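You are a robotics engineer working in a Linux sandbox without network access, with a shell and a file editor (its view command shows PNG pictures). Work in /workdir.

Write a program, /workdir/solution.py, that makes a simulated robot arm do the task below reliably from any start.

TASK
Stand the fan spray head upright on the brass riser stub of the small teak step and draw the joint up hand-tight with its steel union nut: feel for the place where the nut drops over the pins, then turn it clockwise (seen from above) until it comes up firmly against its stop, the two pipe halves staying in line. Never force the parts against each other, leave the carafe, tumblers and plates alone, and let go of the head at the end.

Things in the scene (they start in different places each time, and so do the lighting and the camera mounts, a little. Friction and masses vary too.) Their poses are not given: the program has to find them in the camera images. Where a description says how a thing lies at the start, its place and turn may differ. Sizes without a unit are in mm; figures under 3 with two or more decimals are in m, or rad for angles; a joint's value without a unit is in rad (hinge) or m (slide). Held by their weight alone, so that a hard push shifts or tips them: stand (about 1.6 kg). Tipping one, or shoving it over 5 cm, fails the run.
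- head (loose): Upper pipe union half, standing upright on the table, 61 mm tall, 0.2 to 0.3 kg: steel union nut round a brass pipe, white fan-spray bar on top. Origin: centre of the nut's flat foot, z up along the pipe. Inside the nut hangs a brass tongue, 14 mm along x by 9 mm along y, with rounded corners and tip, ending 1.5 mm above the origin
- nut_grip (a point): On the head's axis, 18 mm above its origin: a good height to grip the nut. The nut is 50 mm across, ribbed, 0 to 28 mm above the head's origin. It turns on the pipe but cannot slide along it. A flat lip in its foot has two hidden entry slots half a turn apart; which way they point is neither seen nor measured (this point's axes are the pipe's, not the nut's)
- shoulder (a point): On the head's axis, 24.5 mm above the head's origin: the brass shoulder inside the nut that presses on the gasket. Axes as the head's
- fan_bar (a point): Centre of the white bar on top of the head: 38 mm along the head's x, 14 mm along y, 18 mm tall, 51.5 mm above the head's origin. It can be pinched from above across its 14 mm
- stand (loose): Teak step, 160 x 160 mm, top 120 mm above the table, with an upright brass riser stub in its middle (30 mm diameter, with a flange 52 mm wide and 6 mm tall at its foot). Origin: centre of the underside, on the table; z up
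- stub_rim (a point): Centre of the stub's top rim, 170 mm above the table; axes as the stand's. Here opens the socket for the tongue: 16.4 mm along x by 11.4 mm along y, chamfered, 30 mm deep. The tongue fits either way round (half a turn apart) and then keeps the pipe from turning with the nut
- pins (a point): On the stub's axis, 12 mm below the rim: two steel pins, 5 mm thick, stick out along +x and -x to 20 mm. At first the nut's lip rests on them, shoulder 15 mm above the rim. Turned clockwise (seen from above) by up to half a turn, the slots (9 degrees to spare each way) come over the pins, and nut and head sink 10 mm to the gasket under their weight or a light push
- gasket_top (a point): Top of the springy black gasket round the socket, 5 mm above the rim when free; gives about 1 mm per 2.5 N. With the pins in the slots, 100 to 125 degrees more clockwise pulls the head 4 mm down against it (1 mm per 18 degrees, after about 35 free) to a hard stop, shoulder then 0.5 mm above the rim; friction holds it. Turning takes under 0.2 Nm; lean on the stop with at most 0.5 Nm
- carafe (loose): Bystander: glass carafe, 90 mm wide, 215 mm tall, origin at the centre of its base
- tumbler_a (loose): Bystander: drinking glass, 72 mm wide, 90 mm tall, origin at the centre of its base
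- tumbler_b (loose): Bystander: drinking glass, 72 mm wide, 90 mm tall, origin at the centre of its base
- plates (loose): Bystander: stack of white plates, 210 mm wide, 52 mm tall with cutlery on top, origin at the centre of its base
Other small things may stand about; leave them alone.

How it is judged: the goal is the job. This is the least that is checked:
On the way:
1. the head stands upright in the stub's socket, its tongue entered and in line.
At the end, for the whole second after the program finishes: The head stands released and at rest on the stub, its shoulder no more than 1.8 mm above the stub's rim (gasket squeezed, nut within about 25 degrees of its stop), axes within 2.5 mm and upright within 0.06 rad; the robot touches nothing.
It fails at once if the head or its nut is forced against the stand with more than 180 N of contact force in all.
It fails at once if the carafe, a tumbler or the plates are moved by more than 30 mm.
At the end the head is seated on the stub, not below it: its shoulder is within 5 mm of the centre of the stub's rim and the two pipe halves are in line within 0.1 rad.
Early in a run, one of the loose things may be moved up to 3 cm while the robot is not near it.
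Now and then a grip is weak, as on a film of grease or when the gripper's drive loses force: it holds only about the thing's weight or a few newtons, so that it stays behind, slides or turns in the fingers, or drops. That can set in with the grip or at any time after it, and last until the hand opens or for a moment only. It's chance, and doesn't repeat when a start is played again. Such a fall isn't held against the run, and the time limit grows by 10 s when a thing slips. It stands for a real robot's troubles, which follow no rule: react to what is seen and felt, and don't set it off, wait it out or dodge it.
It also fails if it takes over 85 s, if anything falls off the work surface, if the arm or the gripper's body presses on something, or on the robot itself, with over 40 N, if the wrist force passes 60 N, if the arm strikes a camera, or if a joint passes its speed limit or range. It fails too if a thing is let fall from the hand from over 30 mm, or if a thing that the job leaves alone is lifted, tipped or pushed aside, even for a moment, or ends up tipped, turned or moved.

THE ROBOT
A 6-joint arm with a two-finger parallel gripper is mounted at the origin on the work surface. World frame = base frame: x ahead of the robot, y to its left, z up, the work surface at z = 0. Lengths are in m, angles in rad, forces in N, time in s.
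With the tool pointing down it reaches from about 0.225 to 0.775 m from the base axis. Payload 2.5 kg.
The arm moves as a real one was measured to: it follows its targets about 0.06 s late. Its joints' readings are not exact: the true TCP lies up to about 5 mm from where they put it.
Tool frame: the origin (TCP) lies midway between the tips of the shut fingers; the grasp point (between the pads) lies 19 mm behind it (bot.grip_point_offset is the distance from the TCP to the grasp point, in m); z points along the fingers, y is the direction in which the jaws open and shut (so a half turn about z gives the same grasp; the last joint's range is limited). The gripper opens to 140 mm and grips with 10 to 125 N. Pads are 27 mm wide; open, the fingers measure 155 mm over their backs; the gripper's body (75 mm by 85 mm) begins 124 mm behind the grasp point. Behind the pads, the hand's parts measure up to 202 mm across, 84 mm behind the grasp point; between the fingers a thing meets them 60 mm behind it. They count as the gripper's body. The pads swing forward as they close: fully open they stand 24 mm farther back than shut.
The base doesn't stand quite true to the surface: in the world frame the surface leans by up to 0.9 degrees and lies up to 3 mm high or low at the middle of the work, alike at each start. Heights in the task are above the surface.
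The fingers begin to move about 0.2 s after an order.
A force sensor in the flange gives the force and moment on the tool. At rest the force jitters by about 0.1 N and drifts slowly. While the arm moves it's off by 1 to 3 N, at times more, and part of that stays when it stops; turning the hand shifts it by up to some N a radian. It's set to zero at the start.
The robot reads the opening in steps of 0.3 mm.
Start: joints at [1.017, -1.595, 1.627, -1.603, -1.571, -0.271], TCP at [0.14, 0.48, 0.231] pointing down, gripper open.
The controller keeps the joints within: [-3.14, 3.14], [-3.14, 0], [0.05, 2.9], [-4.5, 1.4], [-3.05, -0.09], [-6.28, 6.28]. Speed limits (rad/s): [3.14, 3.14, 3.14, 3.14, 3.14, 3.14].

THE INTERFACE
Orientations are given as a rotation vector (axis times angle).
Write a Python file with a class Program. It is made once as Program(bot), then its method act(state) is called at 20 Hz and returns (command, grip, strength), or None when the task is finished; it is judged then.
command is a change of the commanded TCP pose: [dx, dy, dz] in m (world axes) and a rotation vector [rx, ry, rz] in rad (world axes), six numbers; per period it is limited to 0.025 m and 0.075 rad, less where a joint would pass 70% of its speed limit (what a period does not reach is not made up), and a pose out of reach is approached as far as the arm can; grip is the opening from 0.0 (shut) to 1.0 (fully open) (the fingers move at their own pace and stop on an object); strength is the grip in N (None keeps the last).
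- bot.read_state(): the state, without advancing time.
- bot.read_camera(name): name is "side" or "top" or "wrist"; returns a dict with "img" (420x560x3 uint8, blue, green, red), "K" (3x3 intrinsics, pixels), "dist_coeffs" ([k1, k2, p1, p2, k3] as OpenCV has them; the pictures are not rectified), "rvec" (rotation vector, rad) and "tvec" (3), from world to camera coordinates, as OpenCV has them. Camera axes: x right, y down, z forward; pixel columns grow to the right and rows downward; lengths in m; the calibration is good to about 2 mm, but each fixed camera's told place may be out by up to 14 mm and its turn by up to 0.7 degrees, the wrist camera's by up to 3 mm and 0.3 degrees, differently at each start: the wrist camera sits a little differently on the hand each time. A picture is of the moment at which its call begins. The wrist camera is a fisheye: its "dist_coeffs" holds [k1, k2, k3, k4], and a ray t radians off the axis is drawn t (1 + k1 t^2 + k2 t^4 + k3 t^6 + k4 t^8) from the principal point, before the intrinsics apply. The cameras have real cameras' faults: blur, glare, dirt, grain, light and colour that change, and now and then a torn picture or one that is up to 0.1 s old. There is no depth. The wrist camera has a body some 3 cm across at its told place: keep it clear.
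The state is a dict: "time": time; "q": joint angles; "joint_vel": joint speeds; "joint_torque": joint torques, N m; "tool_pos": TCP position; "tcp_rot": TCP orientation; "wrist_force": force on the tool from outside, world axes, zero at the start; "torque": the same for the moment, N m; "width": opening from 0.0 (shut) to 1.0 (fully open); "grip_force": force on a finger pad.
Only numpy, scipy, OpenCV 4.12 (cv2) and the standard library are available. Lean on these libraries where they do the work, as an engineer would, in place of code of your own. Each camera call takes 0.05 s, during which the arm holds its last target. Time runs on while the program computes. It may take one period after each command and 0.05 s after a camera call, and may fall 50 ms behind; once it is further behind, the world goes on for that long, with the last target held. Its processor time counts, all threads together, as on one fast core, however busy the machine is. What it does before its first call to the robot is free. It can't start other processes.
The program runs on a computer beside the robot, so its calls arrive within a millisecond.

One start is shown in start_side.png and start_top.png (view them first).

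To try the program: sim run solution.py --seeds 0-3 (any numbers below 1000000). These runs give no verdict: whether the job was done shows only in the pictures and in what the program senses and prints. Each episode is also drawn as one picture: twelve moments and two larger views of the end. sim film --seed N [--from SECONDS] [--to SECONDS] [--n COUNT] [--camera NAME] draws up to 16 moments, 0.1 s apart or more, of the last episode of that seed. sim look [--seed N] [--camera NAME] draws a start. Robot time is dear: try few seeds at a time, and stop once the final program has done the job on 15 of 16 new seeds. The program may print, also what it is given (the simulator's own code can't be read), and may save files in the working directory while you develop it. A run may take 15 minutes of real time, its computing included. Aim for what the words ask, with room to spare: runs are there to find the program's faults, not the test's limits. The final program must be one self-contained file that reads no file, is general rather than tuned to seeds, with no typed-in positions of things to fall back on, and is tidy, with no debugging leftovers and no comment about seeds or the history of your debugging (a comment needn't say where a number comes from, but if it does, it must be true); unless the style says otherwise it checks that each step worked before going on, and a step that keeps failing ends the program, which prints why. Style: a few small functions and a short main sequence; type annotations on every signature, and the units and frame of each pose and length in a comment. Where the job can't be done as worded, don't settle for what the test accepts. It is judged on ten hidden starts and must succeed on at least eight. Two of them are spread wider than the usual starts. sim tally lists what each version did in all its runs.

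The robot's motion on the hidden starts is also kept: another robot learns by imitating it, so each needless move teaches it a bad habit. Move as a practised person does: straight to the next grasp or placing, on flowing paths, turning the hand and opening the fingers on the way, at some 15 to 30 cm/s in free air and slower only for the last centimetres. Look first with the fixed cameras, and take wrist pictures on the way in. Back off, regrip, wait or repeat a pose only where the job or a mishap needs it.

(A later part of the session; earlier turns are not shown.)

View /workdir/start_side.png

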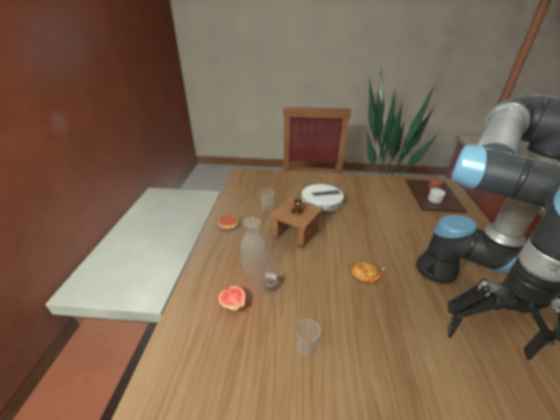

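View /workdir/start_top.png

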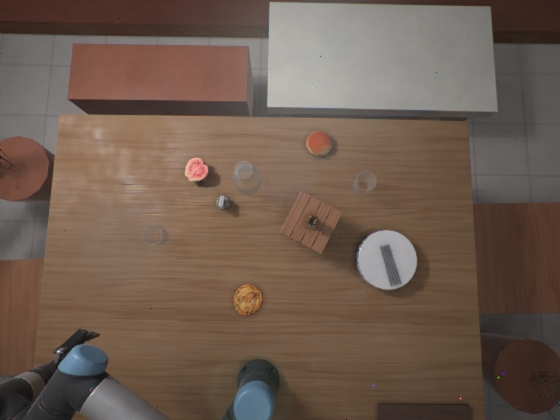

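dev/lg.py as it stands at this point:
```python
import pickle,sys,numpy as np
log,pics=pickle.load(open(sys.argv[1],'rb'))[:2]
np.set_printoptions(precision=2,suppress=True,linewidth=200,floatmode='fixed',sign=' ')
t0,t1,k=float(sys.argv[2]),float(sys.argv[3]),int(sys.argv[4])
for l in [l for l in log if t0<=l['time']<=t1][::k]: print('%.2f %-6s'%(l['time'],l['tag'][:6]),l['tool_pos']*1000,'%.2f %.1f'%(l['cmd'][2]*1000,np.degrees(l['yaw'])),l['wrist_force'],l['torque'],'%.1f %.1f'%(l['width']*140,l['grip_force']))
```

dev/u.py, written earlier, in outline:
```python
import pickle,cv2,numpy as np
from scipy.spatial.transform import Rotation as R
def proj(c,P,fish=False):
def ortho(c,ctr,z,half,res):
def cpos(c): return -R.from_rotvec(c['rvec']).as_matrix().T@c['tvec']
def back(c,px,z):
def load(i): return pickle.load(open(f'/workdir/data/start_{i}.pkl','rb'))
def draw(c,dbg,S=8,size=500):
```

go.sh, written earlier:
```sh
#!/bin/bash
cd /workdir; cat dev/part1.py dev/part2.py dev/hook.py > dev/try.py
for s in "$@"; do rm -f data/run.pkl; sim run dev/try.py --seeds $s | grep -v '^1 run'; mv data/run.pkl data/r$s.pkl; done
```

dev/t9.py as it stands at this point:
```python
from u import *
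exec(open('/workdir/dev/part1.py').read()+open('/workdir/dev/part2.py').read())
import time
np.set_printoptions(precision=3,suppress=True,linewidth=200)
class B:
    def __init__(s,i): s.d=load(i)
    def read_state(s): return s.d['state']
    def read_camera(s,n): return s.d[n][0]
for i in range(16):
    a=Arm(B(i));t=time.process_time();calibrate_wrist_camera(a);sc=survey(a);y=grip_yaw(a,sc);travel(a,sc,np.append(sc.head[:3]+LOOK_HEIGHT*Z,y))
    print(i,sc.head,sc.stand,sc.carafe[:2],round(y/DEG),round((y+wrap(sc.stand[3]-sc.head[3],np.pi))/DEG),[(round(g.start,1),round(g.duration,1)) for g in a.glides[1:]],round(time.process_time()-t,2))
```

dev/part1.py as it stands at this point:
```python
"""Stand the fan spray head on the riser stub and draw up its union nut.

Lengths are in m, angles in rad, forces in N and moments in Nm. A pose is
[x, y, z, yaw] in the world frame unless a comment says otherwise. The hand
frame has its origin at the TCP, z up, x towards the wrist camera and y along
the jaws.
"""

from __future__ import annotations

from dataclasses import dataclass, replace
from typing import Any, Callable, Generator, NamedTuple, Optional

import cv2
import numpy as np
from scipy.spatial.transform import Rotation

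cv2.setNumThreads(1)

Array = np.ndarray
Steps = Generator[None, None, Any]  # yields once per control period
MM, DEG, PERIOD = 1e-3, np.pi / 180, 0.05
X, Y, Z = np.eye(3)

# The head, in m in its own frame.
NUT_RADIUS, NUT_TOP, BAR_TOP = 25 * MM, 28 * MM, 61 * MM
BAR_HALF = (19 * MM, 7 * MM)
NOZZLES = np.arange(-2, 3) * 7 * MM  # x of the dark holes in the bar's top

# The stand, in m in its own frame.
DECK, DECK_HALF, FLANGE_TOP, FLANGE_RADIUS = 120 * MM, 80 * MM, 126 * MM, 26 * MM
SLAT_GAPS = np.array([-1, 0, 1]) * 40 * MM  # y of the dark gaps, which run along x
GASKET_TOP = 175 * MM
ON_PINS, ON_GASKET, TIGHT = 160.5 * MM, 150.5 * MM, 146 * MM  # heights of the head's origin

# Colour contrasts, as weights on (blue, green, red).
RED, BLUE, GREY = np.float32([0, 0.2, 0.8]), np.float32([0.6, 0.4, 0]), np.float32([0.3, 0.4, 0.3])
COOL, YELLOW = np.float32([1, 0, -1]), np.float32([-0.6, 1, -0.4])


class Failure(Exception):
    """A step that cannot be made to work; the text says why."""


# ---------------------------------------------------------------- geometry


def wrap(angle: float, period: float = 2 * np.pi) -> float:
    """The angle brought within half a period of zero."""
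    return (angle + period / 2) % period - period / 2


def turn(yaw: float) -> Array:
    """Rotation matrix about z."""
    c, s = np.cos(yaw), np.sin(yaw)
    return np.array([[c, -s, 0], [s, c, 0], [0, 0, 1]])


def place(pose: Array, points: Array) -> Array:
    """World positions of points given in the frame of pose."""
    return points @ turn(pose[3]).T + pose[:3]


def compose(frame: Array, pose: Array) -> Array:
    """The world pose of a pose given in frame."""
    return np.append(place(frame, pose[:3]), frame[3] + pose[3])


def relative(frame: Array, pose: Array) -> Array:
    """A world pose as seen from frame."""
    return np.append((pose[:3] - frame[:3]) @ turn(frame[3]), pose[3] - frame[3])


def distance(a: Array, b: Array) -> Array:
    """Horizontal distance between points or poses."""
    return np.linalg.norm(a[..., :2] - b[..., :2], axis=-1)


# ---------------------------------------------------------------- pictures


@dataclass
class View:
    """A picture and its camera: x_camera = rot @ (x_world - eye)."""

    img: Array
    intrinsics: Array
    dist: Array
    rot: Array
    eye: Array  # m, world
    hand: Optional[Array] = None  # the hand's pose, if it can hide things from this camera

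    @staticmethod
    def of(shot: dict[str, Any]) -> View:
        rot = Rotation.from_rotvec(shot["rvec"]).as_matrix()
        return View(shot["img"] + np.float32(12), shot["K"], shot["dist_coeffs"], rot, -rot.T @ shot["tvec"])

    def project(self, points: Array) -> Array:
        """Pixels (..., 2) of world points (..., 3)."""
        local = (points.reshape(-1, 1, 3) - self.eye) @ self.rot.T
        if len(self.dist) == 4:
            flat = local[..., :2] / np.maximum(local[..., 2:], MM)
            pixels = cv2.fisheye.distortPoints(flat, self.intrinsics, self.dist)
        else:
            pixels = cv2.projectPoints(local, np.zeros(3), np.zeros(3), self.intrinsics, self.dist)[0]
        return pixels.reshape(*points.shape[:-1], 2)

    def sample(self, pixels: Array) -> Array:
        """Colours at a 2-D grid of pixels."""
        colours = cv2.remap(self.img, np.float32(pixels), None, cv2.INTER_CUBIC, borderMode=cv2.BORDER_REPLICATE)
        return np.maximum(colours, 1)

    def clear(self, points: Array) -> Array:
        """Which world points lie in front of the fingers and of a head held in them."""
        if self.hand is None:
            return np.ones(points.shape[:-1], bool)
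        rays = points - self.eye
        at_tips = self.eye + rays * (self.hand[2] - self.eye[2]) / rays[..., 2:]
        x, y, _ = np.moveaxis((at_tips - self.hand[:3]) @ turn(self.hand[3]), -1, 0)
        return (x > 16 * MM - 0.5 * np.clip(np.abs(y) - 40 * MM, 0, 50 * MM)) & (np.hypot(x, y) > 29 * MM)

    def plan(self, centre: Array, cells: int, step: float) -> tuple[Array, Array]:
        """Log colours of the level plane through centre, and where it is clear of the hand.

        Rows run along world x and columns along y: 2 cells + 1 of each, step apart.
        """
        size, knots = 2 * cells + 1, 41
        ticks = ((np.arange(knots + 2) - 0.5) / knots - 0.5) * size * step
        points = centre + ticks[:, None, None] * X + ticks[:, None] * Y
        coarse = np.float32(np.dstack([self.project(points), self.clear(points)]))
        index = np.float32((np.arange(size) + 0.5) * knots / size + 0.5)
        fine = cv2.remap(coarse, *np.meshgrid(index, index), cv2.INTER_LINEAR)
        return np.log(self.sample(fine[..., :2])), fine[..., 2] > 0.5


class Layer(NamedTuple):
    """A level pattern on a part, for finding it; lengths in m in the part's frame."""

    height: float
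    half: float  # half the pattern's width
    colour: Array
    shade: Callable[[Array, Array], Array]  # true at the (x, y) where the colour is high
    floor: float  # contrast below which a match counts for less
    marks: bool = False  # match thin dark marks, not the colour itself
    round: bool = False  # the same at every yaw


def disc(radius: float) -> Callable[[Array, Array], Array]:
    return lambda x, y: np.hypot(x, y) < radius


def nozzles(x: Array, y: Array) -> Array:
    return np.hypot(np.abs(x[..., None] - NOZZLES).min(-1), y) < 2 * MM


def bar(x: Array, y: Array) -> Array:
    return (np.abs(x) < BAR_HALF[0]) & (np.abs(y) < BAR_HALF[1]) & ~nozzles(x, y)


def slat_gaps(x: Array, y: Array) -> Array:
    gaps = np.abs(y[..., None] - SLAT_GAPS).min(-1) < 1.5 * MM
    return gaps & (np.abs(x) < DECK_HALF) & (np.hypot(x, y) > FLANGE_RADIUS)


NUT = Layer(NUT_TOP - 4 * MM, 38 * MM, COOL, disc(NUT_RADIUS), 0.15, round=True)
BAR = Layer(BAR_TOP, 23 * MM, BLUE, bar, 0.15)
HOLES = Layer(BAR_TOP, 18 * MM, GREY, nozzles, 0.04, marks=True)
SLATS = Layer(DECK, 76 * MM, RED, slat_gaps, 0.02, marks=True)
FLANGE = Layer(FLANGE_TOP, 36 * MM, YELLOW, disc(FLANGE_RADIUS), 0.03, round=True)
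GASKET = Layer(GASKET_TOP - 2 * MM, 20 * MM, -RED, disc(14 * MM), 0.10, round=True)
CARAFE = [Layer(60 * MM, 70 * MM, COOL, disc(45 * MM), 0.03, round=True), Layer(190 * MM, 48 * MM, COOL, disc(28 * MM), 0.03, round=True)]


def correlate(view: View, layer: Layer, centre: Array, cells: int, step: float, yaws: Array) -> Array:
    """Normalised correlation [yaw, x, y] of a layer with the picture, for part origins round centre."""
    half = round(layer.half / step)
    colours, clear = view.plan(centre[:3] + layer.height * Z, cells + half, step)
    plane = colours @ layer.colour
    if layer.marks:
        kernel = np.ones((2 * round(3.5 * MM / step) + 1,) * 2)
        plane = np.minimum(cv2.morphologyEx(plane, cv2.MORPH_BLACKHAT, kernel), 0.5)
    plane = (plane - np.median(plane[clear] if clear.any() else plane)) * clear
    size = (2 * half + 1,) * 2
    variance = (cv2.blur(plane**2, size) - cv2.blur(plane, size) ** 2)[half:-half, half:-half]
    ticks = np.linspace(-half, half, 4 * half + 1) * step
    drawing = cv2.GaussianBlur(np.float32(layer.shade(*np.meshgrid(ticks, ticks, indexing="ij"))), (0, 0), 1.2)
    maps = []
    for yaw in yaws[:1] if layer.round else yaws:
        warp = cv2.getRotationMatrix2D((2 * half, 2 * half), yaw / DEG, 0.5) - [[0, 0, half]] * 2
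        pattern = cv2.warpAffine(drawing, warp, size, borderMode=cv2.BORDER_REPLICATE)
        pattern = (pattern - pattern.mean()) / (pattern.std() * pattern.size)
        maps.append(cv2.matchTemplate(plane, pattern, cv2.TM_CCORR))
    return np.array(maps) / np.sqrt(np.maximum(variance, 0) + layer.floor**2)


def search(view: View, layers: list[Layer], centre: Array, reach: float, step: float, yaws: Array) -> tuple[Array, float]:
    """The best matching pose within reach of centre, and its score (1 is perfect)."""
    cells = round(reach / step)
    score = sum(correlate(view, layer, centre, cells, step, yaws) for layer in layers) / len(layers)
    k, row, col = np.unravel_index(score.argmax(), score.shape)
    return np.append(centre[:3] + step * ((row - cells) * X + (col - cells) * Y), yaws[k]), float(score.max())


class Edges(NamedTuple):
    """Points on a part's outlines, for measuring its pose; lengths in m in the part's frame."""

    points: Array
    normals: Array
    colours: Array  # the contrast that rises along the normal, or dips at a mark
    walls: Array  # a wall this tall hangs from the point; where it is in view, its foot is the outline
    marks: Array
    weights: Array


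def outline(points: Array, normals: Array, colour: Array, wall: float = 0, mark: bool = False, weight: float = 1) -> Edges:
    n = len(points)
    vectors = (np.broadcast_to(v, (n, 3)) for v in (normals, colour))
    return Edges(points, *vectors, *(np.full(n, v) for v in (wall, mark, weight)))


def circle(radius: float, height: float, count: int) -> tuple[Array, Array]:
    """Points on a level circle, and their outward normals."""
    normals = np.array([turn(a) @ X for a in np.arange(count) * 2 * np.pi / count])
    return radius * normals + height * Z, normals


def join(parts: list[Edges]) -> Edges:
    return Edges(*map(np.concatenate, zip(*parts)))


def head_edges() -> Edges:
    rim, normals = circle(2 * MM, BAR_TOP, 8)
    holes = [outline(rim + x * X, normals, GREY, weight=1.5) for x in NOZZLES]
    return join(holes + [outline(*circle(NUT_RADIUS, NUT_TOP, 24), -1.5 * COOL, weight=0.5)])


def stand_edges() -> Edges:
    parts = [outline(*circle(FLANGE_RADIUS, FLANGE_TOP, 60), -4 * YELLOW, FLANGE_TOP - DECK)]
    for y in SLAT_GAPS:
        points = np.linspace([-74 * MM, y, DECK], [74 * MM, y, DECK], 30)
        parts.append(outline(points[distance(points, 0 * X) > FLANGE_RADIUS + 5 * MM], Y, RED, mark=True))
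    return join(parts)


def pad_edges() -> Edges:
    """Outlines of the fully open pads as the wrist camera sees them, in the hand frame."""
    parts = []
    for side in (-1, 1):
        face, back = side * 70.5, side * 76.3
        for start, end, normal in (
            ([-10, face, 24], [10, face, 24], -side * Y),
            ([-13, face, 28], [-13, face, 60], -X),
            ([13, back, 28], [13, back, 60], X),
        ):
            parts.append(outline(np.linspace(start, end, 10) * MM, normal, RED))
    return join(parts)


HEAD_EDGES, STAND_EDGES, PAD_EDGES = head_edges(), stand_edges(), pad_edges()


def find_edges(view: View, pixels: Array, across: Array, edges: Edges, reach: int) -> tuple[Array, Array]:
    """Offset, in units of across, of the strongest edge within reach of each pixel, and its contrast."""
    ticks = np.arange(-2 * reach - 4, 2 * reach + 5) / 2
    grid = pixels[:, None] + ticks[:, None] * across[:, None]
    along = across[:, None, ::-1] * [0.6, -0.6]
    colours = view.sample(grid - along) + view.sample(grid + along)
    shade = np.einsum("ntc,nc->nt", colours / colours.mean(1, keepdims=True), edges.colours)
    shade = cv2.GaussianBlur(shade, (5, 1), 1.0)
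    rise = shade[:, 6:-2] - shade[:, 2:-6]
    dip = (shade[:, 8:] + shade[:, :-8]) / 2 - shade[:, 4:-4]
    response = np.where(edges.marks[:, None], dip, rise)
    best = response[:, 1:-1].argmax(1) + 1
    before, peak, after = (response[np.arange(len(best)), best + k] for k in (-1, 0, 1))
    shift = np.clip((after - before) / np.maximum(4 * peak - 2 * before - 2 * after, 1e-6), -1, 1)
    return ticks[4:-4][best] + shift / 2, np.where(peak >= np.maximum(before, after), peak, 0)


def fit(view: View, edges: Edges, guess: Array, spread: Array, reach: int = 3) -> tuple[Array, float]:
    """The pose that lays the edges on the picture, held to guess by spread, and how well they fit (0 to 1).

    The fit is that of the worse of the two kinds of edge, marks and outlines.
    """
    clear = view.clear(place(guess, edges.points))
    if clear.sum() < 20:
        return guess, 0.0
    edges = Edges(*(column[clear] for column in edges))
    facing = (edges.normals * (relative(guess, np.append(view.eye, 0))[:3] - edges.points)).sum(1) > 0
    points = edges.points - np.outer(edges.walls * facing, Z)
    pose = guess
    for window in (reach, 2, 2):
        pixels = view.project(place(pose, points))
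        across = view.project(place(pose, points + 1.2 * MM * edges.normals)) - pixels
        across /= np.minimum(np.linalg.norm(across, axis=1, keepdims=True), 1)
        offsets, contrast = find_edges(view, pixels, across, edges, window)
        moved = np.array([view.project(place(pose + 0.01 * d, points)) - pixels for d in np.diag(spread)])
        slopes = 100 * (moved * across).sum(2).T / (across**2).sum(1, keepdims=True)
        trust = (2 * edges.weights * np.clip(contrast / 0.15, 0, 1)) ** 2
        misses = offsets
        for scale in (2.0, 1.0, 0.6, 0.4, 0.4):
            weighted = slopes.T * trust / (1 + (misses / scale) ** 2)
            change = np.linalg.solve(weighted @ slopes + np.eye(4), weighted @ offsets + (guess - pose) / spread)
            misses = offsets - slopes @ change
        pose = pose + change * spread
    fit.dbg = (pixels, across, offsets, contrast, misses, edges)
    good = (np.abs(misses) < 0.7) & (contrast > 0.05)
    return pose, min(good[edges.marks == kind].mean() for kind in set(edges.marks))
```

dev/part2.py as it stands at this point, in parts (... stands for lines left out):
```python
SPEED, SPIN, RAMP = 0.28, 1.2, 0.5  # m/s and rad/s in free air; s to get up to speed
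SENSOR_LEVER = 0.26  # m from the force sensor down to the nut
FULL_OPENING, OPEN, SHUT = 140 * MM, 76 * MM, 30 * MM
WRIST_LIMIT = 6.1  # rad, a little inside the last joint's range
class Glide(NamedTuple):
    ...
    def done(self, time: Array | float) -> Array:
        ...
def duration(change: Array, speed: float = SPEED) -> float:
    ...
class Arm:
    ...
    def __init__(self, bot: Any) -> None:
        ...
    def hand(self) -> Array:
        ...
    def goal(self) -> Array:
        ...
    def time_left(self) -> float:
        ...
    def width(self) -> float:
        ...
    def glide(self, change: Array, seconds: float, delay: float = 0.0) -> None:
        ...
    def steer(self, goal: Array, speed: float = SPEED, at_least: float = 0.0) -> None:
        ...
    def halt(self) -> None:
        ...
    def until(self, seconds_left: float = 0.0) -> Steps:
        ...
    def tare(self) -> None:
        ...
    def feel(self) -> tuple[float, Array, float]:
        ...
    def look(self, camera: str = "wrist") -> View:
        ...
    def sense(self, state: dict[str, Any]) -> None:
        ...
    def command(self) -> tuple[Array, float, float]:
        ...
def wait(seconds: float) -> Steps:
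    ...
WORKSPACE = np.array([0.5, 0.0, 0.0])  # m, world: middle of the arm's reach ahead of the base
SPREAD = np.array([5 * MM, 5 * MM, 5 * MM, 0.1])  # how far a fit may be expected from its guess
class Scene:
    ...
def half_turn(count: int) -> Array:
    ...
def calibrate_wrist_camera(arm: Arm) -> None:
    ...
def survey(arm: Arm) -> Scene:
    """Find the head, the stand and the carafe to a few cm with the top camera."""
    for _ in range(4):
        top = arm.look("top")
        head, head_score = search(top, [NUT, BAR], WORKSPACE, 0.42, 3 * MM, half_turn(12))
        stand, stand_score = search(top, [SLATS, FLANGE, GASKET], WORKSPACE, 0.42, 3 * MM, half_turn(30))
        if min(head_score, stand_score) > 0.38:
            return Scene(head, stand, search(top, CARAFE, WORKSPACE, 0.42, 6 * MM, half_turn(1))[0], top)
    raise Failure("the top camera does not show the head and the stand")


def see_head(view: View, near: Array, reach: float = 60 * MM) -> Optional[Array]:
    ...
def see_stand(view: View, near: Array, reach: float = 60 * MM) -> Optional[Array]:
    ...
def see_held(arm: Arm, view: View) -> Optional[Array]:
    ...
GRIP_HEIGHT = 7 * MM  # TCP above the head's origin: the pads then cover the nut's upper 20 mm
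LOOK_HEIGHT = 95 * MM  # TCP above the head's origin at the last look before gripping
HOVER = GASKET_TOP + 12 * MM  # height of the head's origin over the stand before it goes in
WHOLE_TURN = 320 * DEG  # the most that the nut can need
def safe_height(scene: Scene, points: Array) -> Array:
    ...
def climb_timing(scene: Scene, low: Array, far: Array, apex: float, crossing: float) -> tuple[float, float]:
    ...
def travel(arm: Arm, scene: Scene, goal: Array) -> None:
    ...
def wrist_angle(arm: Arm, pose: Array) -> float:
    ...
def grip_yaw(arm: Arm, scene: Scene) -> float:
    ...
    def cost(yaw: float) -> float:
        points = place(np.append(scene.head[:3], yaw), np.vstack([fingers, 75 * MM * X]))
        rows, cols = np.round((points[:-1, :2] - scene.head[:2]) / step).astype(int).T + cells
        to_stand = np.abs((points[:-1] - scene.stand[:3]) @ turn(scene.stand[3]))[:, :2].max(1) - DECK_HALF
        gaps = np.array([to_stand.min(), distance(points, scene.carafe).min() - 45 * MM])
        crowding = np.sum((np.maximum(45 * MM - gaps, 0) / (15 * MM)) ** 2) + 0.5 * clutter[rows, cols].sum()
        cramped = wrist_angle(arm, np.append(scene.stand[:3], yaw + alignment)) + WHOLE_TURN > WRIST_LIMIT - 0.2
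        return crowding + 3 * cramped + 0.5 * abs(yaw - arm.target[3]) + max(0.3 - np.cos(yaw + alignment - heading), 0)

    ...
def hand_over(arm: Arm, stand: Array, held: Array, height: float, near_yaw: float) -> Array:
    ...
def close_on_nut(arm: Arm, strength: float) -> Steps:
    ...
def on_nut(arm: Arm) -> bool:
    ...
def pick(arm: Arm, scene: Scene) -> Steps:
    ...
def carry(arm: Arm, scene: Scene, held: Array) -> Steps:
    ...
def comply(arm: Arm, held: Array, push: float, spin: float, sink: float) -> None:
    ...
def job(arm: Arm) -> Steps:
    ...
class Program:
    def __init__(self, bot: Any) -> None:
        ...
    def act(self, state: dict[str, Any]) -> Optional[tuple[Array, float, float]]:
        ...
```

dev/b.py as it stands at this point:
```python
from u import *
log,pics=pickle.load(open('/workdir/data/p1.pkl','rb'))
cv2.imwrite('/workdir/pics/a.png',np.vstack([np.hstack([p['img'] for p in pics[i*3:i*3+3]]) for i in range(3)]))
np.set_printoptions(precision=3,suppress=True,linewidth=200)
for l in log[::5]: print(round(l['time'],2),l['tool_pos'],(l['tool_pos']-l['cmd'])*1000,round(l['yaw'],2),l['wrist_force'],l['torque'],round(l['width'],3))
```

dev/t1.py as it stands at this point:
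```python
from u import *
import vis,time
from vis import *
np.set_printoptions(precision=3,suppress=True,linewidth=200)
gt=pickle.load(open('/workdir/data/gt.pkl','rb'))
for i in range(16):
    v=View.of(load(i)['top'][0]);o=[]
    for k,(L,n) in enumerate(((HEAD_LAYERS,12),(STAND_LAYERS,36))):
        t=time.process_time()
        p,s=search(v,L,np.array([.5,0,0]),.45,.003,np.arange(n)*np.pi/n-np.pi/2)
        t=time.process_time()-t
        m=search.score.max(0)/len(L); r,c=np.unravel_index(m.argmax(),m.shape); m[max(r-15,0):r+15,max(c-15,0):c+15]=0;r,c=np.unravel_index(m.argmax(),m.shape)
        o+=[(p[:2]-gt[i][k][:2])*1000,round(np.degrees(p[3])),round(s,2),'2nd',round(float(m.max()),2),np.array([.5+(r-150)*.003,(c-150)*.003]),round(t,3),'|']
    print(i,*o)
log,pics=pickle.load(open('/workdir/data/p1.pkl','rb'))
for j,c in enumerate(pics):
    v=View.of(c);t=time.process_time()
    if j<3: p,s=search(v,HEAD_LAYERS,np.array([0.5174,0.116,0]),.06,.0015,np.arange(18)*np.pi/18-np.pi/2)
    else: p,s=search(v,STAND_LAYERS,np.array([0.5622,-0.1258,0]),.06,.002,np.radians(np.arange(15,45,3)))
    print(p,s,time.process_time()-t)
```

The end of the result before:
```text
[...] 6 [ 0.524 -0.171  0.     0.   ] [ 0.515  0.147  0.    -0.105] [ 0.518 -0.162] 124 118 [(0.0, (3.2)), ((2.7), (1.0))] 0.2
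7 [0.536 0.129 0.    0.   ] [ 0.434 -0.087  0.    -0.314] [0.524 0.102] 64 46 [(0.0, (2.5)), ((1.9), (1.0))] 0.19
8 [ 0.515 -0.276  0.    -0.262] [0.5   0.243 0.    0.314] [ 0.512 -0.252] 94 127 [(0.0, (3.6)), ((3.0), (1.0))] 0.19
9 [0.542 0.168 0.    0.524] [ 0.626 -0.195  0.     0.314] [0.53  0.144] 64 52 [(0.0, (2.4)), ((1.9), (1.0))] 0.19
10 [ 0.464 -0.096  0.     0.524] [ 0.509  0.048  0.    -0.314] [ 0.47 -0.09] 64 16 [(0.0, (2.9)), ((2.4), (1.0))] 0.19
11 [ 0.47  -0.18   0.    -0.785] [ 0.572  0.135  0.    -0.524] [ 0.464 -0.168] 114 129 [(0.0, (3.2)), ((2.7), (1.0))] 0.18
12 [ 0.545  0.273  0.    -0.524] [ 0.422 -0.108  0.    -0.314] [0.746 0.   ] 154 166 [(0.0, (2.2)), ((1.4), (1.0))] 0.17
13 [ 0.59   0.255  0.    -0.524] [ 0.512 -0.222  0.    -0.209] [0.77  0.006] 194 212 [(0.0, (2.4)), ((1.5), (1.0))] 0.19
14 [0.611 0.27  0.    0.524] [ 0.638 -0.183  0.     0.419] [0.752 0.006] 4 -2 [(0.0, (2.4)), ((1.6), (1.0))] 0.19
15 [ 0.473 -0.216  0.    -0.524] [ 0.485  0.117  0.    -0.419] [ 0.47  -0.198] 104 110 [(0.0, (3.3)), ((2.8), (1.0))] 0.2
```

```bash
cd /workdir; python3 - <<'E'
s=open('dev/part1.py').read()
s=s.replace('''def search(view: View, layers: list[Layer], centre: Array, reach: float, step: float, yaws: Array) -> tuple[Array, float]:
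    """The best matching pose within reach of centre, and its score (1 is perfect)."""''','''def search(
    view: View, layers: list[Layer], centre: Array, reach: float, step: float, yaws: Array, avoid: Sequence[Array] = ()
) -> tuple[Array, float]:
    """The best matching pose within reach of centre and not at a place to avoid, and its score (1 is perfect)."""''')
s=s.replace('''    k, row, col = np.unravel_index(score.argmax(), score.shape)
    return np.append(centre[:3] + step * ((row - cells) * X + (col - cells) * Y), yaws[k]), float(score.max())''','''    ticks = np.arange(-cells, cells + 1) * step
    origins = centre[:3] + ticks[:, None, None] * X + ticks[:, None] * Y
    for spot in avoid:
        score[:, distance(origins, spot) < 70 * MM] = -1
    k, row, col = np.unravel_index(score.argmax(), score.shape)
    return np.append(origins[row, col], yaws[k]), float(score.max())''')
s=s.replace('Optional\n','Optional, Sequence\n',1)
open('dev/part1.py','w').write(s)
s=open('dev/part2.py').read()
s=s.replace('half_turn(1))[0]','half_turn(1), [head])[0]').replace('+ max(0.3 - np.cos(yaw + alignment - heading), 0)','+ 0.5 * max(0.3 - np.cos(yaw + alignment - heading), 0)').replace('0.5 * clutter','0.3 * clutter')
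open('dev/part2.py','w').write(s)
E
python3 dev/t9.py 2>&1 | sed 's/np.float64//g'
```

```text
0 [ 0.533 -0.213  0.     0.262] [ 0.554  0.09   0.    -0.524] [ 0.8   -0.054] 74 29 [(0.0, (3.4)), ((2.5), (1.0))] 0.22
1 [ 0.518  0.12   0.    -0.262] [ 0.563 -0.123  0.     0.419] [0.77  0.018] 74 113 [(0.0, (2.4)), ((1.6), (1.0))] 0.21
2 [ 0.638 -0.096  0.    -0.262] [ 0.551  0.117  0.    -0.419] [ 0.788 -0.054] 64 55 [(0.0, (3.3)), ((2.4), (1.0))] 0.21
3 [0.392 0.162 0.    0.   ] [ 0.419 -0.144  0.     0.105] [ 0.8   -0.012] 74 80 [(0.0, (2.0)), ((1.2), (1.0))] 0.22
4 [ 0.56  -0.057  0.    -0.262] [ 0.509  0.261  0.    -0.419] [ 0.578 -0.348] 74 65 [(0.0, (3.0)), ((2.1), (1.0))] 0.22
5 [ 0.602  0.063  0.    -0.785] [ 0.467 -0.24   0.    -0.209] [ 0.788 -0.03 ] 74 107 [(0.0, (2.8)), ((1.9), (1.0))] 0.2
6 [ 0.524 -0.171  0.     0.   ] [ 0.515  0.147  0.    -0.105] [0.734 0.06 ] 74 68 [(0.0, (3.2)), ((2.4), (1.0))] 0.21
7 [0.536 0.129 0.    0.   ] [ 0.434 -0.087  0.    -0.314] [ 0.74  -0.036] 74 56 [(0.0, (2.5)), ((1.6), (1.0))] 0.2
8 [ 0.515 -0.276  0.    -0.262] [0.5   0.243 0.    0.314] [ 0.8  -0.06] 74 107 [(0.0, (3.6)), ((2.7), (1.0))] 0.2
9 [0.542 0.168 0.    0.524] [ 0.626 -0.195  0.     0.314] [ 0.806 -0.042] 74 62 [(0.0, (2.4)), ((1.5), (1.0))] 0.21
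10 [ 0.464 -0.096  0.     0.524] [ 0.509  0.048  0.    -0.314] [ 0.752 -0.012] 74 26 [(0.0, (2.9)), ((2.1), (1.0))] 0.21
11 [ 0.47  -0.18   0.    -0.785] [ 0.572  0.135  0.    -0.524] [ 0.764 -0.024] 74 89 [(0.0, (3.2)), ((2.3), (1.0))] 0.21
12 [ 0.545  0.273  0.    -0.524] [ 0.422 -0.108  0.    -0.314] [0.746 0.   ] 74 86 [(0.0, (2.2)), ((1.4), (1.0))] 0.2
13 [ 0.59   0.255  0.    -0.524] [ 0.512 -0.222  0.    -0.209] [0.77  0.006] 74 92 [(0.0, (2.4)), ((1.5), (1.0))] 0.21
14 [0.611 0.27  0.    0.524] [ 0.638 -0.183  0.     0.419] [0.752 0.006] 64 58 [(0.0, (2.4)), ((1.6), (1.0))] 0.19
15 [ 0.473 -0.216  0.    -0.524] [ 0.485  0.117  0.    -0.419] [0.776 0.078] 74 80 [(0.0, (3.3)), ((2.5), (1.0))] 0.15
```

```bash
cd /workdir; dev/go.sh 1; python3 dev/lg.py data/r1.pkl 2.5 60 2
```

```text
seed 1: ran (8.38 s, 0.08 s of it while the program computed)
  peaks (forces smoothed over 0.04 s; joint_speed as a share of its limit): {'wrist_N': 6.04, 'joint_speed': 0.31}
  printed:
    [-0.0012  0.0014  0.0014] [ 0.518   0.123   0.     -0.2618] [ 0.563  -0.123   0.      0.4189] [ 0.77    0.018   0.     -1.5708]
    head [ 0.5412  0.0928 -0.     -0.2055] (0.48771175742149353, np.float64(0.5625))
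    head [ 0.5308  0.0972  0.0036 -0.2016] (0.6093983054161072, np.float64(0.859375))
    held True [ 0.0017 -0.0002 -0.0052 -1.4859] (0.42562052607536316, np.float64(0.84375))
    stand None (0.015826331451535225, np.float64(0.0)) [ 0.0013 -0.0002 -0.006  -1.4958] (0.40164491534233093, np.float64(0.828125))
    stand [ 0.5374 -0.1637  0.0001  0.4448] (0.2396264523267746, np.float64(0.7666666666666667)) [ 0.0017 -0.0003 -0.005  -1.4893] (0.37103143334388733, np.float64(0.828125))
    contact 0.16833912215643615
seed 1 drawn, picture: /workdir/pics/film_20_1.png
2.53 pick   [ 533.22  101.56  124.62] 113.56 73.8 [ 0.29  0.87 -0.89] [-0.15 -0.13  0.01] 75.9 0.0
2.68 pick   [ 539.08   94.73  104.69] 100.68 73.8 [ 0.15  0.00  1.84] [ 0.01  0.01 -0.01] 75.9 0.0
2.78 pick   [ 538.36   94.30   97.92] 95.68 73.8 [ 0.97  0.87  0.40] [-0.08 -0.11  0.01] 75.9 0.0
2.88 pick   [ 532.96   96.31   93.62] 90.36 73.8 [-1.19  0.91  1.15] [ 0.03  0.11  0.00] 75.9 0.0
2.98 pick   [ 531.10   97.25   85.82] 78.62 73.8 [-0.79  0.50  0.74] [ 0.00  0.04  0.01] 75.9 0.0
3.08 pick   [ 531.05   97.25   72.01] 62.50 73.8 [-0.46  0.15 -0.37] [-0.01  0.00  0.00] 75.9 0.0
3.18 pick   [ 530.95   97.23   54.87] 44.86 73.8 [-0.08  0.33 -0.10] [-0.02  0.01  0.00] 75.9 0.0
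3.28 pick   [ 530.79   97.24   37.67] 29.11 73.8 [ 0.79  1.15 -0.90] [ 0.00  0.02  0.01] 75.9 0.0
3.38 pick   [ 530.63   97.24   23.66] 17.92 73.8 [-0.26 -0.80 -0.80] [-0.01  0.01  0.00] 75.9 0.0
3.48 pick   [ 530.55   97.24   14.80] 12.19 73.8 [ 1.13  0.93 -1.06] [-0.01  0.02 -0.01] 75.9 0.0
3.58 pick   [ 530.62   97.23   11.13] 10.68 73.8 [ 0.42  1.03 -1.34] [-0.01  0.01 -0.00] 75.9 0.0
3.68 pick   [ 530.73   97.23   10.54] 10.64 73.8 [ 0.84  0.76 -0.55] [-0.01  0.01 -0.01] 75.9 0.0
3.78 pick   [ 530.80   97.23   10.62] 10.64 73.8 [ 0.54  1.01 -0.85] [-0.02  0.01 -0.01] 66.0 0.0
3.88 pick   [ 531.01   97.25   10.88] 10.64 73.8 [ 0.17  0.87  2.55] [ 0.07  0.25  0.01] 49.0 24.9
4.03 carry  [ 530.98   97.24   10.88] 10.76 73.8 [ 0.19  0.66  2.39] [ 0.06  0.14  0.00] 49.0 24.9
4.13 carry  [ 530.56   97.24   11.47] 13.62 73.8 [ 0.43  0.62 -3.85] [-0.01  0.04 -0.01] 49.0 25.0
4.23 carry  [ 530.30   97.26   16.84] 23.36 73.8 [ 0.61 -0.21 -4.89] [-0.04  0.03 -0.00] 49.0 25.0
4.33 carry  [ 530.24   97.25   30.17] 41.62 73.8 [-0.56 -0.12 -3.35] [-0.02  0.03  0.01] 49.0 25.0
4.43 carry  [ 530.45   96.78   51.70] 66.76 74.0 [ 0.31  0.61 -3.30] [ 0.05  0.03  0.00] 49.0 25.1
4.53 carry  [ 531.17   93.42   78.55] 94.64 75.1 [ 0.96  1.85 -2.16] [ 0.16  0.04  0.00] 49.0 25.1
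4.63 carry  [ 532.65   84.30  106.68] 122.64 77.1 [ 2.96  2.07 -2.49] [ 0.18  0.04 -0.02] 49.0 25.1
4.73 carry  [ 535.00   68.79  134.55] 149.70 80.1 [ 1.57  1.84 -0.47] [ 0.13  0.04 -0.02] 49.0 25.1
4.83 carry  [ 538.11   48.69  159.87] 171.69 83.5 [ 0.79  1.38 -0.75] [ 0.02  0.01 -0.00] 49.0 25.1
4.93 carry  [ 541.34   27.12  178.55] 185.56 86.9 [ 0.15  1.03 -1.07] [-0.01  0.00 -0.01] 49.0 25.1
5.03 carry  [ 544.48    5.55  188.79] 191.37 90.3 [ 0.14  0.68  0.20] [ 0.00  0.01 -0.00] 49.0 25.1
5.13 carry  [547.51 -15.98 191.98] 192.23 93.8 [ 2.38  1.78 -1.47] [-0.00  0.02 -0.01] 49.0 25.1
5.28 carry  [550.52 -37.63 191.99] 192.23 97.2 [ 0.35  2.40 -3.63] [ 0.21  0.04 -0.02] 49.0 25.1
5.38 carry  [553.65 -58.83 192.05] 192.23 100.6 [ 0.81  1.19 -4.29] [-0.02  0.00 -0.03] 49.0 25.1
5.48 carry  [556.79 -80.32 192.02] 192.23 103.9 [ 1.47  2.77 -2.29] [-0.05 -0.00 -0.02] 49.0 25.1
5.58 carry  [559.60 -99.76 191.97] 192.23 106.6 [ 2.15  1.93 -2.89] [-0.15 -0.02 -0.02] 49.0 25.1
5.68 carry  [ 561.67 -114.11  191.92] 192.23 108.3 [ 2.03  2.16 -3.04] [-0.20 -0.02 -0.04] 49.0 25.1
5.78 carry  [ 562.81 -122.00  191.92] 192.23 109.0 [ 2.27  1.62 -3.06] [-0.18 -0.02 -0.03] 49.0 25.1
5.88 carry  [ 563.19 -124.52  191.91] 192.23 109.1 [ 1.33  2.69 -2.83] [-0.09  0.00 -0.03] 49.0 25.1
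6.03 down   [ 563.02 -124.93  191.97] 192.23 109.2 [ 1.69  3.31 -1.80] [ 0.12 -0.07 -0.03] 49.0 25.1
6.13 down   [ 560.25 -129.16  191.89] 192.22 109.6 [ 2.98  5.25 -3.16] [ 0.24 -0.12 -0.03] 49.0 25.1
6.23 down   [ 553.04 -140.72  191.93] 192.20 110.1 [ 1.88  5.12 -2.28] [ 0.09 -0.06 -0.04] 49.0 25.1
6.33 down   [ 544.27 -154.75  191.94] 192.19 110.6 [ 0.79  2.00 -3.53] [-0.18  0.11 -0.04] 49.0 25.1
6.43 down   [ 538.85 -163.53  191.79] 190.73 110.8 [ 1.99  2.99 -1.62] [-0.24  0.15 -0.03] 49.0 25.1
6.53 down   [ 537.65 -165.48  189.38] 187.84 110.8 [ 2.46  2.94 -2.50] [-0.05  0.02 -0.05] 49.0 25.1
6.63 down   [ 537.61 -165.37  186.36] 184.95 110.8 [ 2.78  3.02 -2.06] [-0.00  0.00 -0.04] 49.0 25.1
6.73 down   [ 537.62 -165.31  183.46] 182.08 110.8 [ 1.56  2.17 -1.81] [-0.01  0.01 -0.04] 49.0 25.1
6.83 down   [ 537.62 -165.30  180.59] 179.20 110.8 [ 1.76  3.70 -3.14] [-0.00  0.01 -0.03] 49.0 25.1
6.93 down   [ 537.63 -165.30  177.67] 176.27 110.8 [ 1.91  3.35 -2.39] [-0.00 -0.01 -0.05] 49.0 25.1
7.03 down   [ 537.65 -165.30  174.79] 173.39 110.8 [ 2.19  2.91 -0.26] [ 0.13  0.11 -0.03] 49.0 26.5
```

```bash
cd /workdir; cat > dev/w.py <<'E'
from u import *
import sys
ims=[]
for f in sys.argv[1:]:
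  log,pics,me=pickle.load(open(f'/workdir/data/r{f}.pkl','rb'))
  for p in pics[1:]:
    if p['name']!='wrist': continue
    im=cv2.resize((255*(p['img'][100:380,130:410]/255.)**.7).astype(np.uint8),(380,380),interpolation=cv2.INTER_CUBIC)
    cv2.putText(im,'%s %.2f'%(f,p['state']['time']),(5,20),0,.6,(0,255,255),2);ims.append(im)
cv2.imwrite('/workdir/pics/a.png',grid(ims[:16],4))
E
python3 dev/w.py 1
```

View /workdir/pics/a.png

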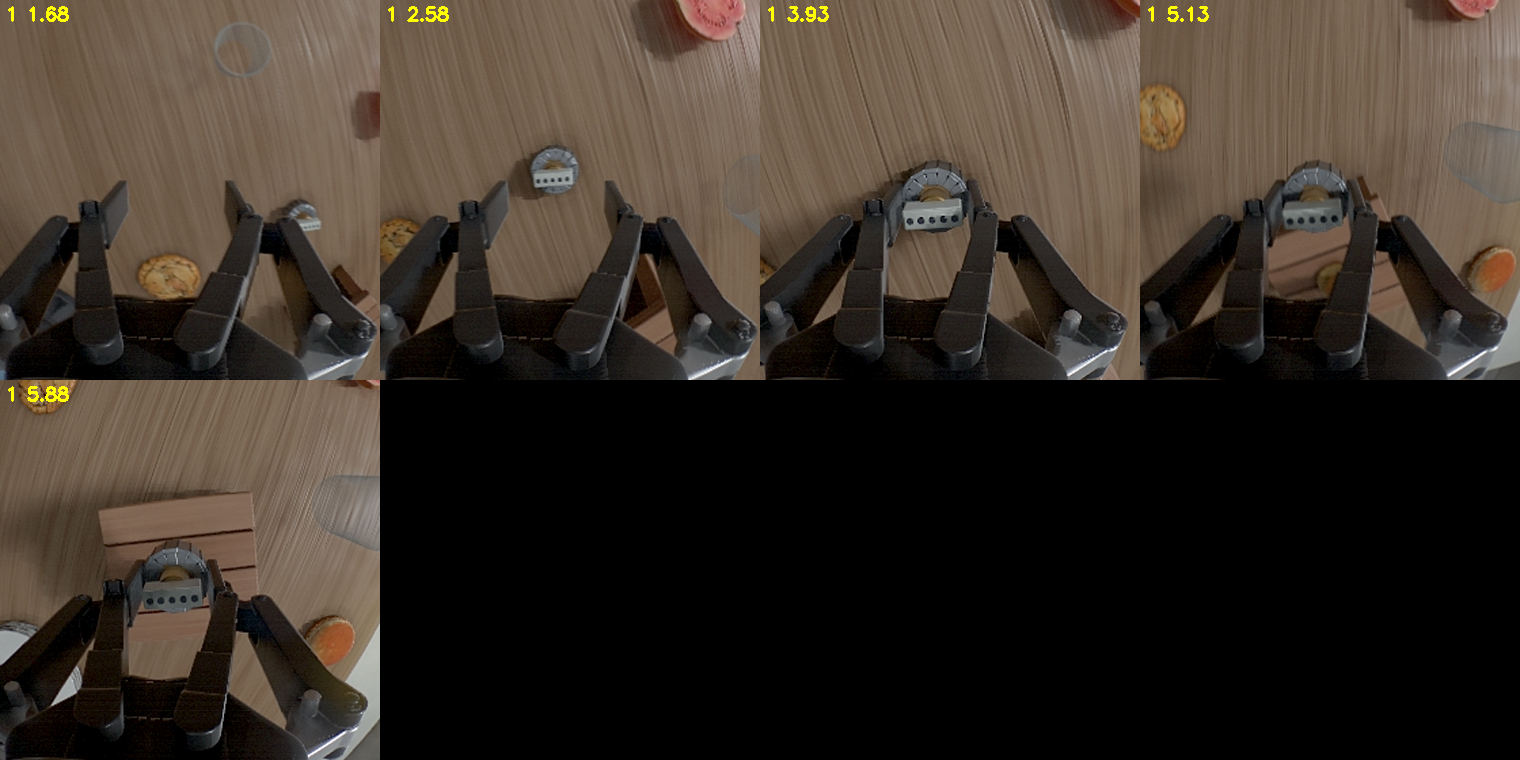

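```bash
cd /workdir; python3 - <<'E'
s=open('dev/part1.py').read()
a=s.index('    plane = (plane - np.median');b=s.index('    ticks = np.linspace(-half')
s=s[:a]+'''    mask, size = np.float32(clear), (2 * half + 1,) * 2
    plane = (plane - plane.mean()) * mask
    seen, total, squares = (cv2.blur(a, size)[half:-half, half:-half] for a in (mask, plane, plane**2))
    mean = total / np.maximum(seen, 0.01)
'''+s[b:]
s=s.replace('''        maps.append(cv2.matchTemplate(plane, pattern, cv2.TM_CCORR))
    return np.array(maps) / np.sqrt(np.maximum(variance, 0) + layer.floor**2)''','''        hidden = 0 if clear.all() else mean * cv2.matchTemplate(mask, pattern, cv2.TM_CCORR)
        maps.append(cv2.matchTemplate(plane, pattern, cv2.TM_CCORR) - hidden)
    return np.array(maps) / np.sqrt(np.maximum(squares - mean * total, 0) + layer.floor**2)''')
s=s.replace('''NUT = Layer''','''def deck(x: Array, y: Array) -> Array:
    return (np.maximum(np.abs(x), np.abs(y)) < DECK_HALF) & (np.hypot(x, y) > FLANGE_RADIUS)


NUT = Layer''')
s=s.replace('''FLANGE = Layer''','''TEAK = Layer(DECK, 110 * MM, -YELLOW, deck, 0.015)
FLANGE = Layer''')
s=s.replace('''    if clear.sum() < 20:
''','''    if min(clear[edges.marks == kind].sum() for kind in set(edges.marks)) < 12:
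''')
a=s.index('    def clear(self');b=s.index('    def plan(self')
s=s[:a]+'''    def clear(self, points: Array) -> Array:
        """Which world points the hand does not hide."""
        return np.ones(points.shape[:-1], bool) if self.hand is None else past_fingers(self.eye, self.hand, points)

'''+s[b:]
s=s.replace('''@dataclass
class View''','''def past_fingers(eye: Array, hand: Array, points: Array) -> Array:
    """Which world points the wrist camera at eye sees past the fingers and a head held in them."""
    rays = points - eye
    at_tips = eye + rays * (hand[2] - eye[2]) / np.minimum(rays[..., 2:], -MM)
    x, y, _ = np.moveaxis((at_tips - hand[:3]) @ turn(hand[3]), -1, 0)
    return (x > 16 * MM - 0.5 * np.clip(np.abs(y) - 40 * MM, 0, 70 * MM)) & (np.hypot(x, y) > 29 * MM)


@dataclass
class View''')
open('dev/part1.py','w').write(s)
E
cat > dev/t10.py <<'E'
from u import *
exec(open('/workdir/dev/part1.py').read()+open('/workdir/dev/part2.py').read())
import time
np.set_printoptions(precision=3,suppress=True,linewidth=200)
def V(c):
    v=View.of(c); r=R.from_rotvec(c['state']['tcp_rot']).as_matrix();y=np.arctan2(r[1,0],r[0,0])
    v.eye=v.eye-turn(y)@np.array([-.0011,.0014,.0014]); v.hand=np.r_[c['state']['tool_pos'],y];return v
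P=lambda n:[c for c in pickle.load(open(f'/workdir/data/{n}.pkl','rb'))[1] if len(c['dist_coeffs'])==4]
for c in P('r1')+P('p1')+P('p2')[:8]:
    v=V(c);t=time.process_time();g=np.array([.563,-.123,0,.42])
    p,s=search(v,[SLATS,FLANGE,TEAK],g,.06,.0025,g[3]+np.arange(-3,4)*4*DEG);p2,q=fit(v,STAND_EDGES,p,SPREAD)
    print(v.hand,p,round(s,2),p2,round(q,2),round(time.process_time()-t,3))
gt=pickle.load(open('/workdir/data/gt.pkl','rb'))
for i in range(16):
    v=View.of(load(i)['top'][0]);o=[]
    for k,(L,n) in enumerate((([NUT,BAR],12),([NUT,BAR,HOLES],12),([SLATS,FLANGE,GASKET],30),([SLATS,FLANGE,GASKET,TEAK],30))):
        p,s=search(v,L,WORKSPACE,.42,.003,half_turn(n));p2,s2=search(v,L,WORKSPACE,.42,.003,half_turn(n),[p]);o+=[round(distance(p,gt[i][k//2])*1000),round(s,2),round(s2,2),'|']
    C=[Layer(60 * MM, 85 * MM, COOL, disc(45 * MM), 0.03, round=True), Layer(190 * MM, 60 * MM, COOL, disc(28 * MM), 0.03, round=True)]
    p,s=search(v,C,WORKSPACE,.42,.006,half_turn(1),[gt[i][0]]);p2,s2=search(v,C,WORKSPACE,.42,.006,half_turn(1),[gt[i][0],p])
    print(i,*o,p[:2],round(s,2),round(s2,2))
E
python3 dev/t10.py
```

```text
[0.14  0.48  0.231 1.288] [ 0.503 -0.183  0.     0.211] 0.0 [ 0.503 -0.183  0.     0.211] 0.0 0.032
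[0.375 0.258 0.231 1.288] [ 0.503 -0.183  0.     0.211] 0.0 [ 0.503 -0.183  0.     0.211] 0.0 0.031
[0.537 0.098 0.115 1.287] [ 0.575 -0.063  0.     0.28 ] 0.0 [ 0.575 -0.063  0.     0.28 ] 0.0 0.031
[0.531 0.097 0.011 1.288] [ 0.503 -0.183  0.     0.211] 0.0 [ 0.503 -0.183  0.     0.211] 0.0 0.032
[ 0.548 -0.016  0.192  1.603] [ 0.6   -0.093  0.     0.211] 0.01 [ 0.6   -0.093  0.     0.211] 0.0 0.031
[ 0.563 -0.125  0.192  1.903] [ 0.575 -0.145  0.     0.42 ] 0.24 [ 0.575 -0.145  0.     0.42 ] 0.0 0.033
[0.517 0.116 0.25  1.571] [ 0.6   -0.063  0.     0.28 ] 0.0 [ 0.6   -0.063  0.     0.28 ] 0.0 0.034
[0.517 0.116 0.15  1.571] [ 0.503 -0.183  0.     0.211] 0.0 [ 0.503 -0.183  0.     0.211] 0.0 0.039
[0.517 0.116 0.09  1.571] [ 0.503 -0.183  0.     0.211] 0.0 [ 0.503 -0.183  0.     0.211] 0.0 0.052
[ 0.562 -0.126  0.3    1.571] [ 0.575 -0.145  0.     0.42 ] 0.46 [ 0.573 -0.148 -0.001  0.445] 0.82 0.052
[ 0.562 -0.126  0.23   1.571] [ 0.575 -0.145  0.     0.42 ] 0.33 [ 0.572 -0.148 -0.001  0.446] 0.69 0.045
[ 0.562 -0.126  0.2    1.571] [ 0.58  -0.143  0.     0.42 ] 0.27 [ 0.58  -0.143  0.     0.42 ] 0.0 0.042
[ 0.562 -0.126  0.2   -0.   ] [ 0.573 -0.145  0.     0.42 ] 0.47 [ 0.572 -0.146  0.001  0.446] 0.68 0.052
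[ 0.562 -0.126  0.2   -1.571] [ 0.573 -0.145  0.     0.42 ] 0.47 [ 0.574 -0.145  0.001  0.447] 0.55 0.037
[ 0.562 -0.126  0.2    3.142] [ 0.573 -0.148  0.     0.42 ] 0.38 [ 0.575 -0.145  0.001  0.442] 0.69 0.032
[0.14  0.48  0.231 1.288] [ 0.503 -0.183  0.     0.211] 0.0 [ 0.503 -0.183  0.     0.211] 0.0 0.036
[0.518 0.12  0.22  1.571] [ 0.503 -0.183  0.     0.211] 0.0 [ 0.503 -0.183  0.     0.211] 0.0 0.038
[0.532 0.095 0.08  1.571] [ 0.503 -0.183  0.     0.211] 0.0 [ 0.503 -0.183  0.     0.211] 0.0 0.032
[0.532 0.095 0.004 1.571] [ 0.503 -0.183  0.     0.211] 0.0 [ 0.503 -0.183  0.     0.211] 0.0 0.037
[ 0.611 -0.173  0.21   2.337] [ 0.575 -0.145  0.     0.42 ] 0.49 [ 0.574 -0.146  0.     0.447] 0.85 0.037
[ 0.573 -0.144  0.196  2.406] [ 0.575 -0.145  0.     0.42 ] 0.4 [ 0.576 -0.145  0.     0.446] 0.78 0.04
[ 0.573 -0.144  0.173  2.406] [ 0.575 -0.145  0.     0.42 ] 0.34 [ 0.575 -0.145 -0.     0.446] 0.74 0.034
[ 0.575 -0.144  0.173  1.628] [ 0.573 -0.145  0.     0.42 ] 0.34 [ 0.572 -0.147 -0.001  0.446] 0.95 0.036
0 2 0.7 0.41 | 2 0.52 0.27 | 4 0.67 0.3 | 4 0.55 0.29 | [ 0.8   -0.054] 0.62 0.6
1 4 0.67 0.38 | 4 0.45 0.25 | 3 0.71 0.28 | 3 0.68 0.27 | [0.776 0.018] 0.61 0.55
2 4 0.71 0.39 | 3 0.47 0.26 | 2 0.57 0.29 | 2 0.42 0.26 | [ 0.788 -0.054] 0.62 0.51
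3 6 0.72 0.36 | 6 0.48 0.24 | 7 0.63 0.27 | 7 0.53 0.24 | [ 0.8   -0.012] 0.64 0.36
4 2 0.68 0.36 | 1 0.44 0.28 | 2 0.7 0.29 | 2 0.59 0.26 | [0.788 0.024] 0.62 0.6
5 4 0.68 0.3 | 4 0.45 0.24 | 6 0.66 0.25 | 6 0.47 0.24 | [ 0.788 -0.03 ] 0.62 0.5
6 4 0.54 0.48 | 13 0.42 0.3 | 1 0.61 0.28 | 1 0.41 0.24 | [0.734 0.06 ] 0.63 0.59
7 5 0.7 0.35 | 9 0.48 0.26 | 2 0.66 0.28 | 2 0.54 0.27 | [ 0.74  -0.036] 0.65 0.55
8 2 0.67 0.41 | 2 0.45 0.28 | 3 0.71 0.3 | 3 0.65 0.26 | [ 0.8  -0.06] 0.65 0.57
9 5 0.6 0.36 | 3 0.39 0.25 | 8 0.54 0.27 | 8 0.45 0.25 | [ 0.806 -0.042] 0.59 0.47
10 3 0.71 0.39 | 6 0.46 0.27 | 3 0.64 0.28 | 3 0.53 0.28 | [ 0.752 -0.012] 0.68 0.6
11 3 0.61 0.24 | 3 0.4 0.23 | 2 0.51 0.2 | 2 0.43 0.2 | [ 0.764 -0.024] 0.56 0.49
12 8 0.68 0.37 | 8 0.46 0.24 | 3 0.63 0.28 | 3 0.58 0.27 | [0.746 0.   ] 0.66 0.55
13 7 0.66 0.33 | 7 0.51 0.24 | 7 0.61 0.33 | 7 0.56 0.3 | [0.77  0.006] 0.62 0.5
14 5 0.65 0.37 | 5 0.45 0.23 | 5 0.62 0.27 | 5 0.5 0.25 | [0.752 0.006] 0.66 0.52
15 3 0.7 0.34 | 3 0.47 0.24 | 16 0.69 0.29 | 16 0.65 0.28 | [0.776 0.078] 0.62 0.54
```

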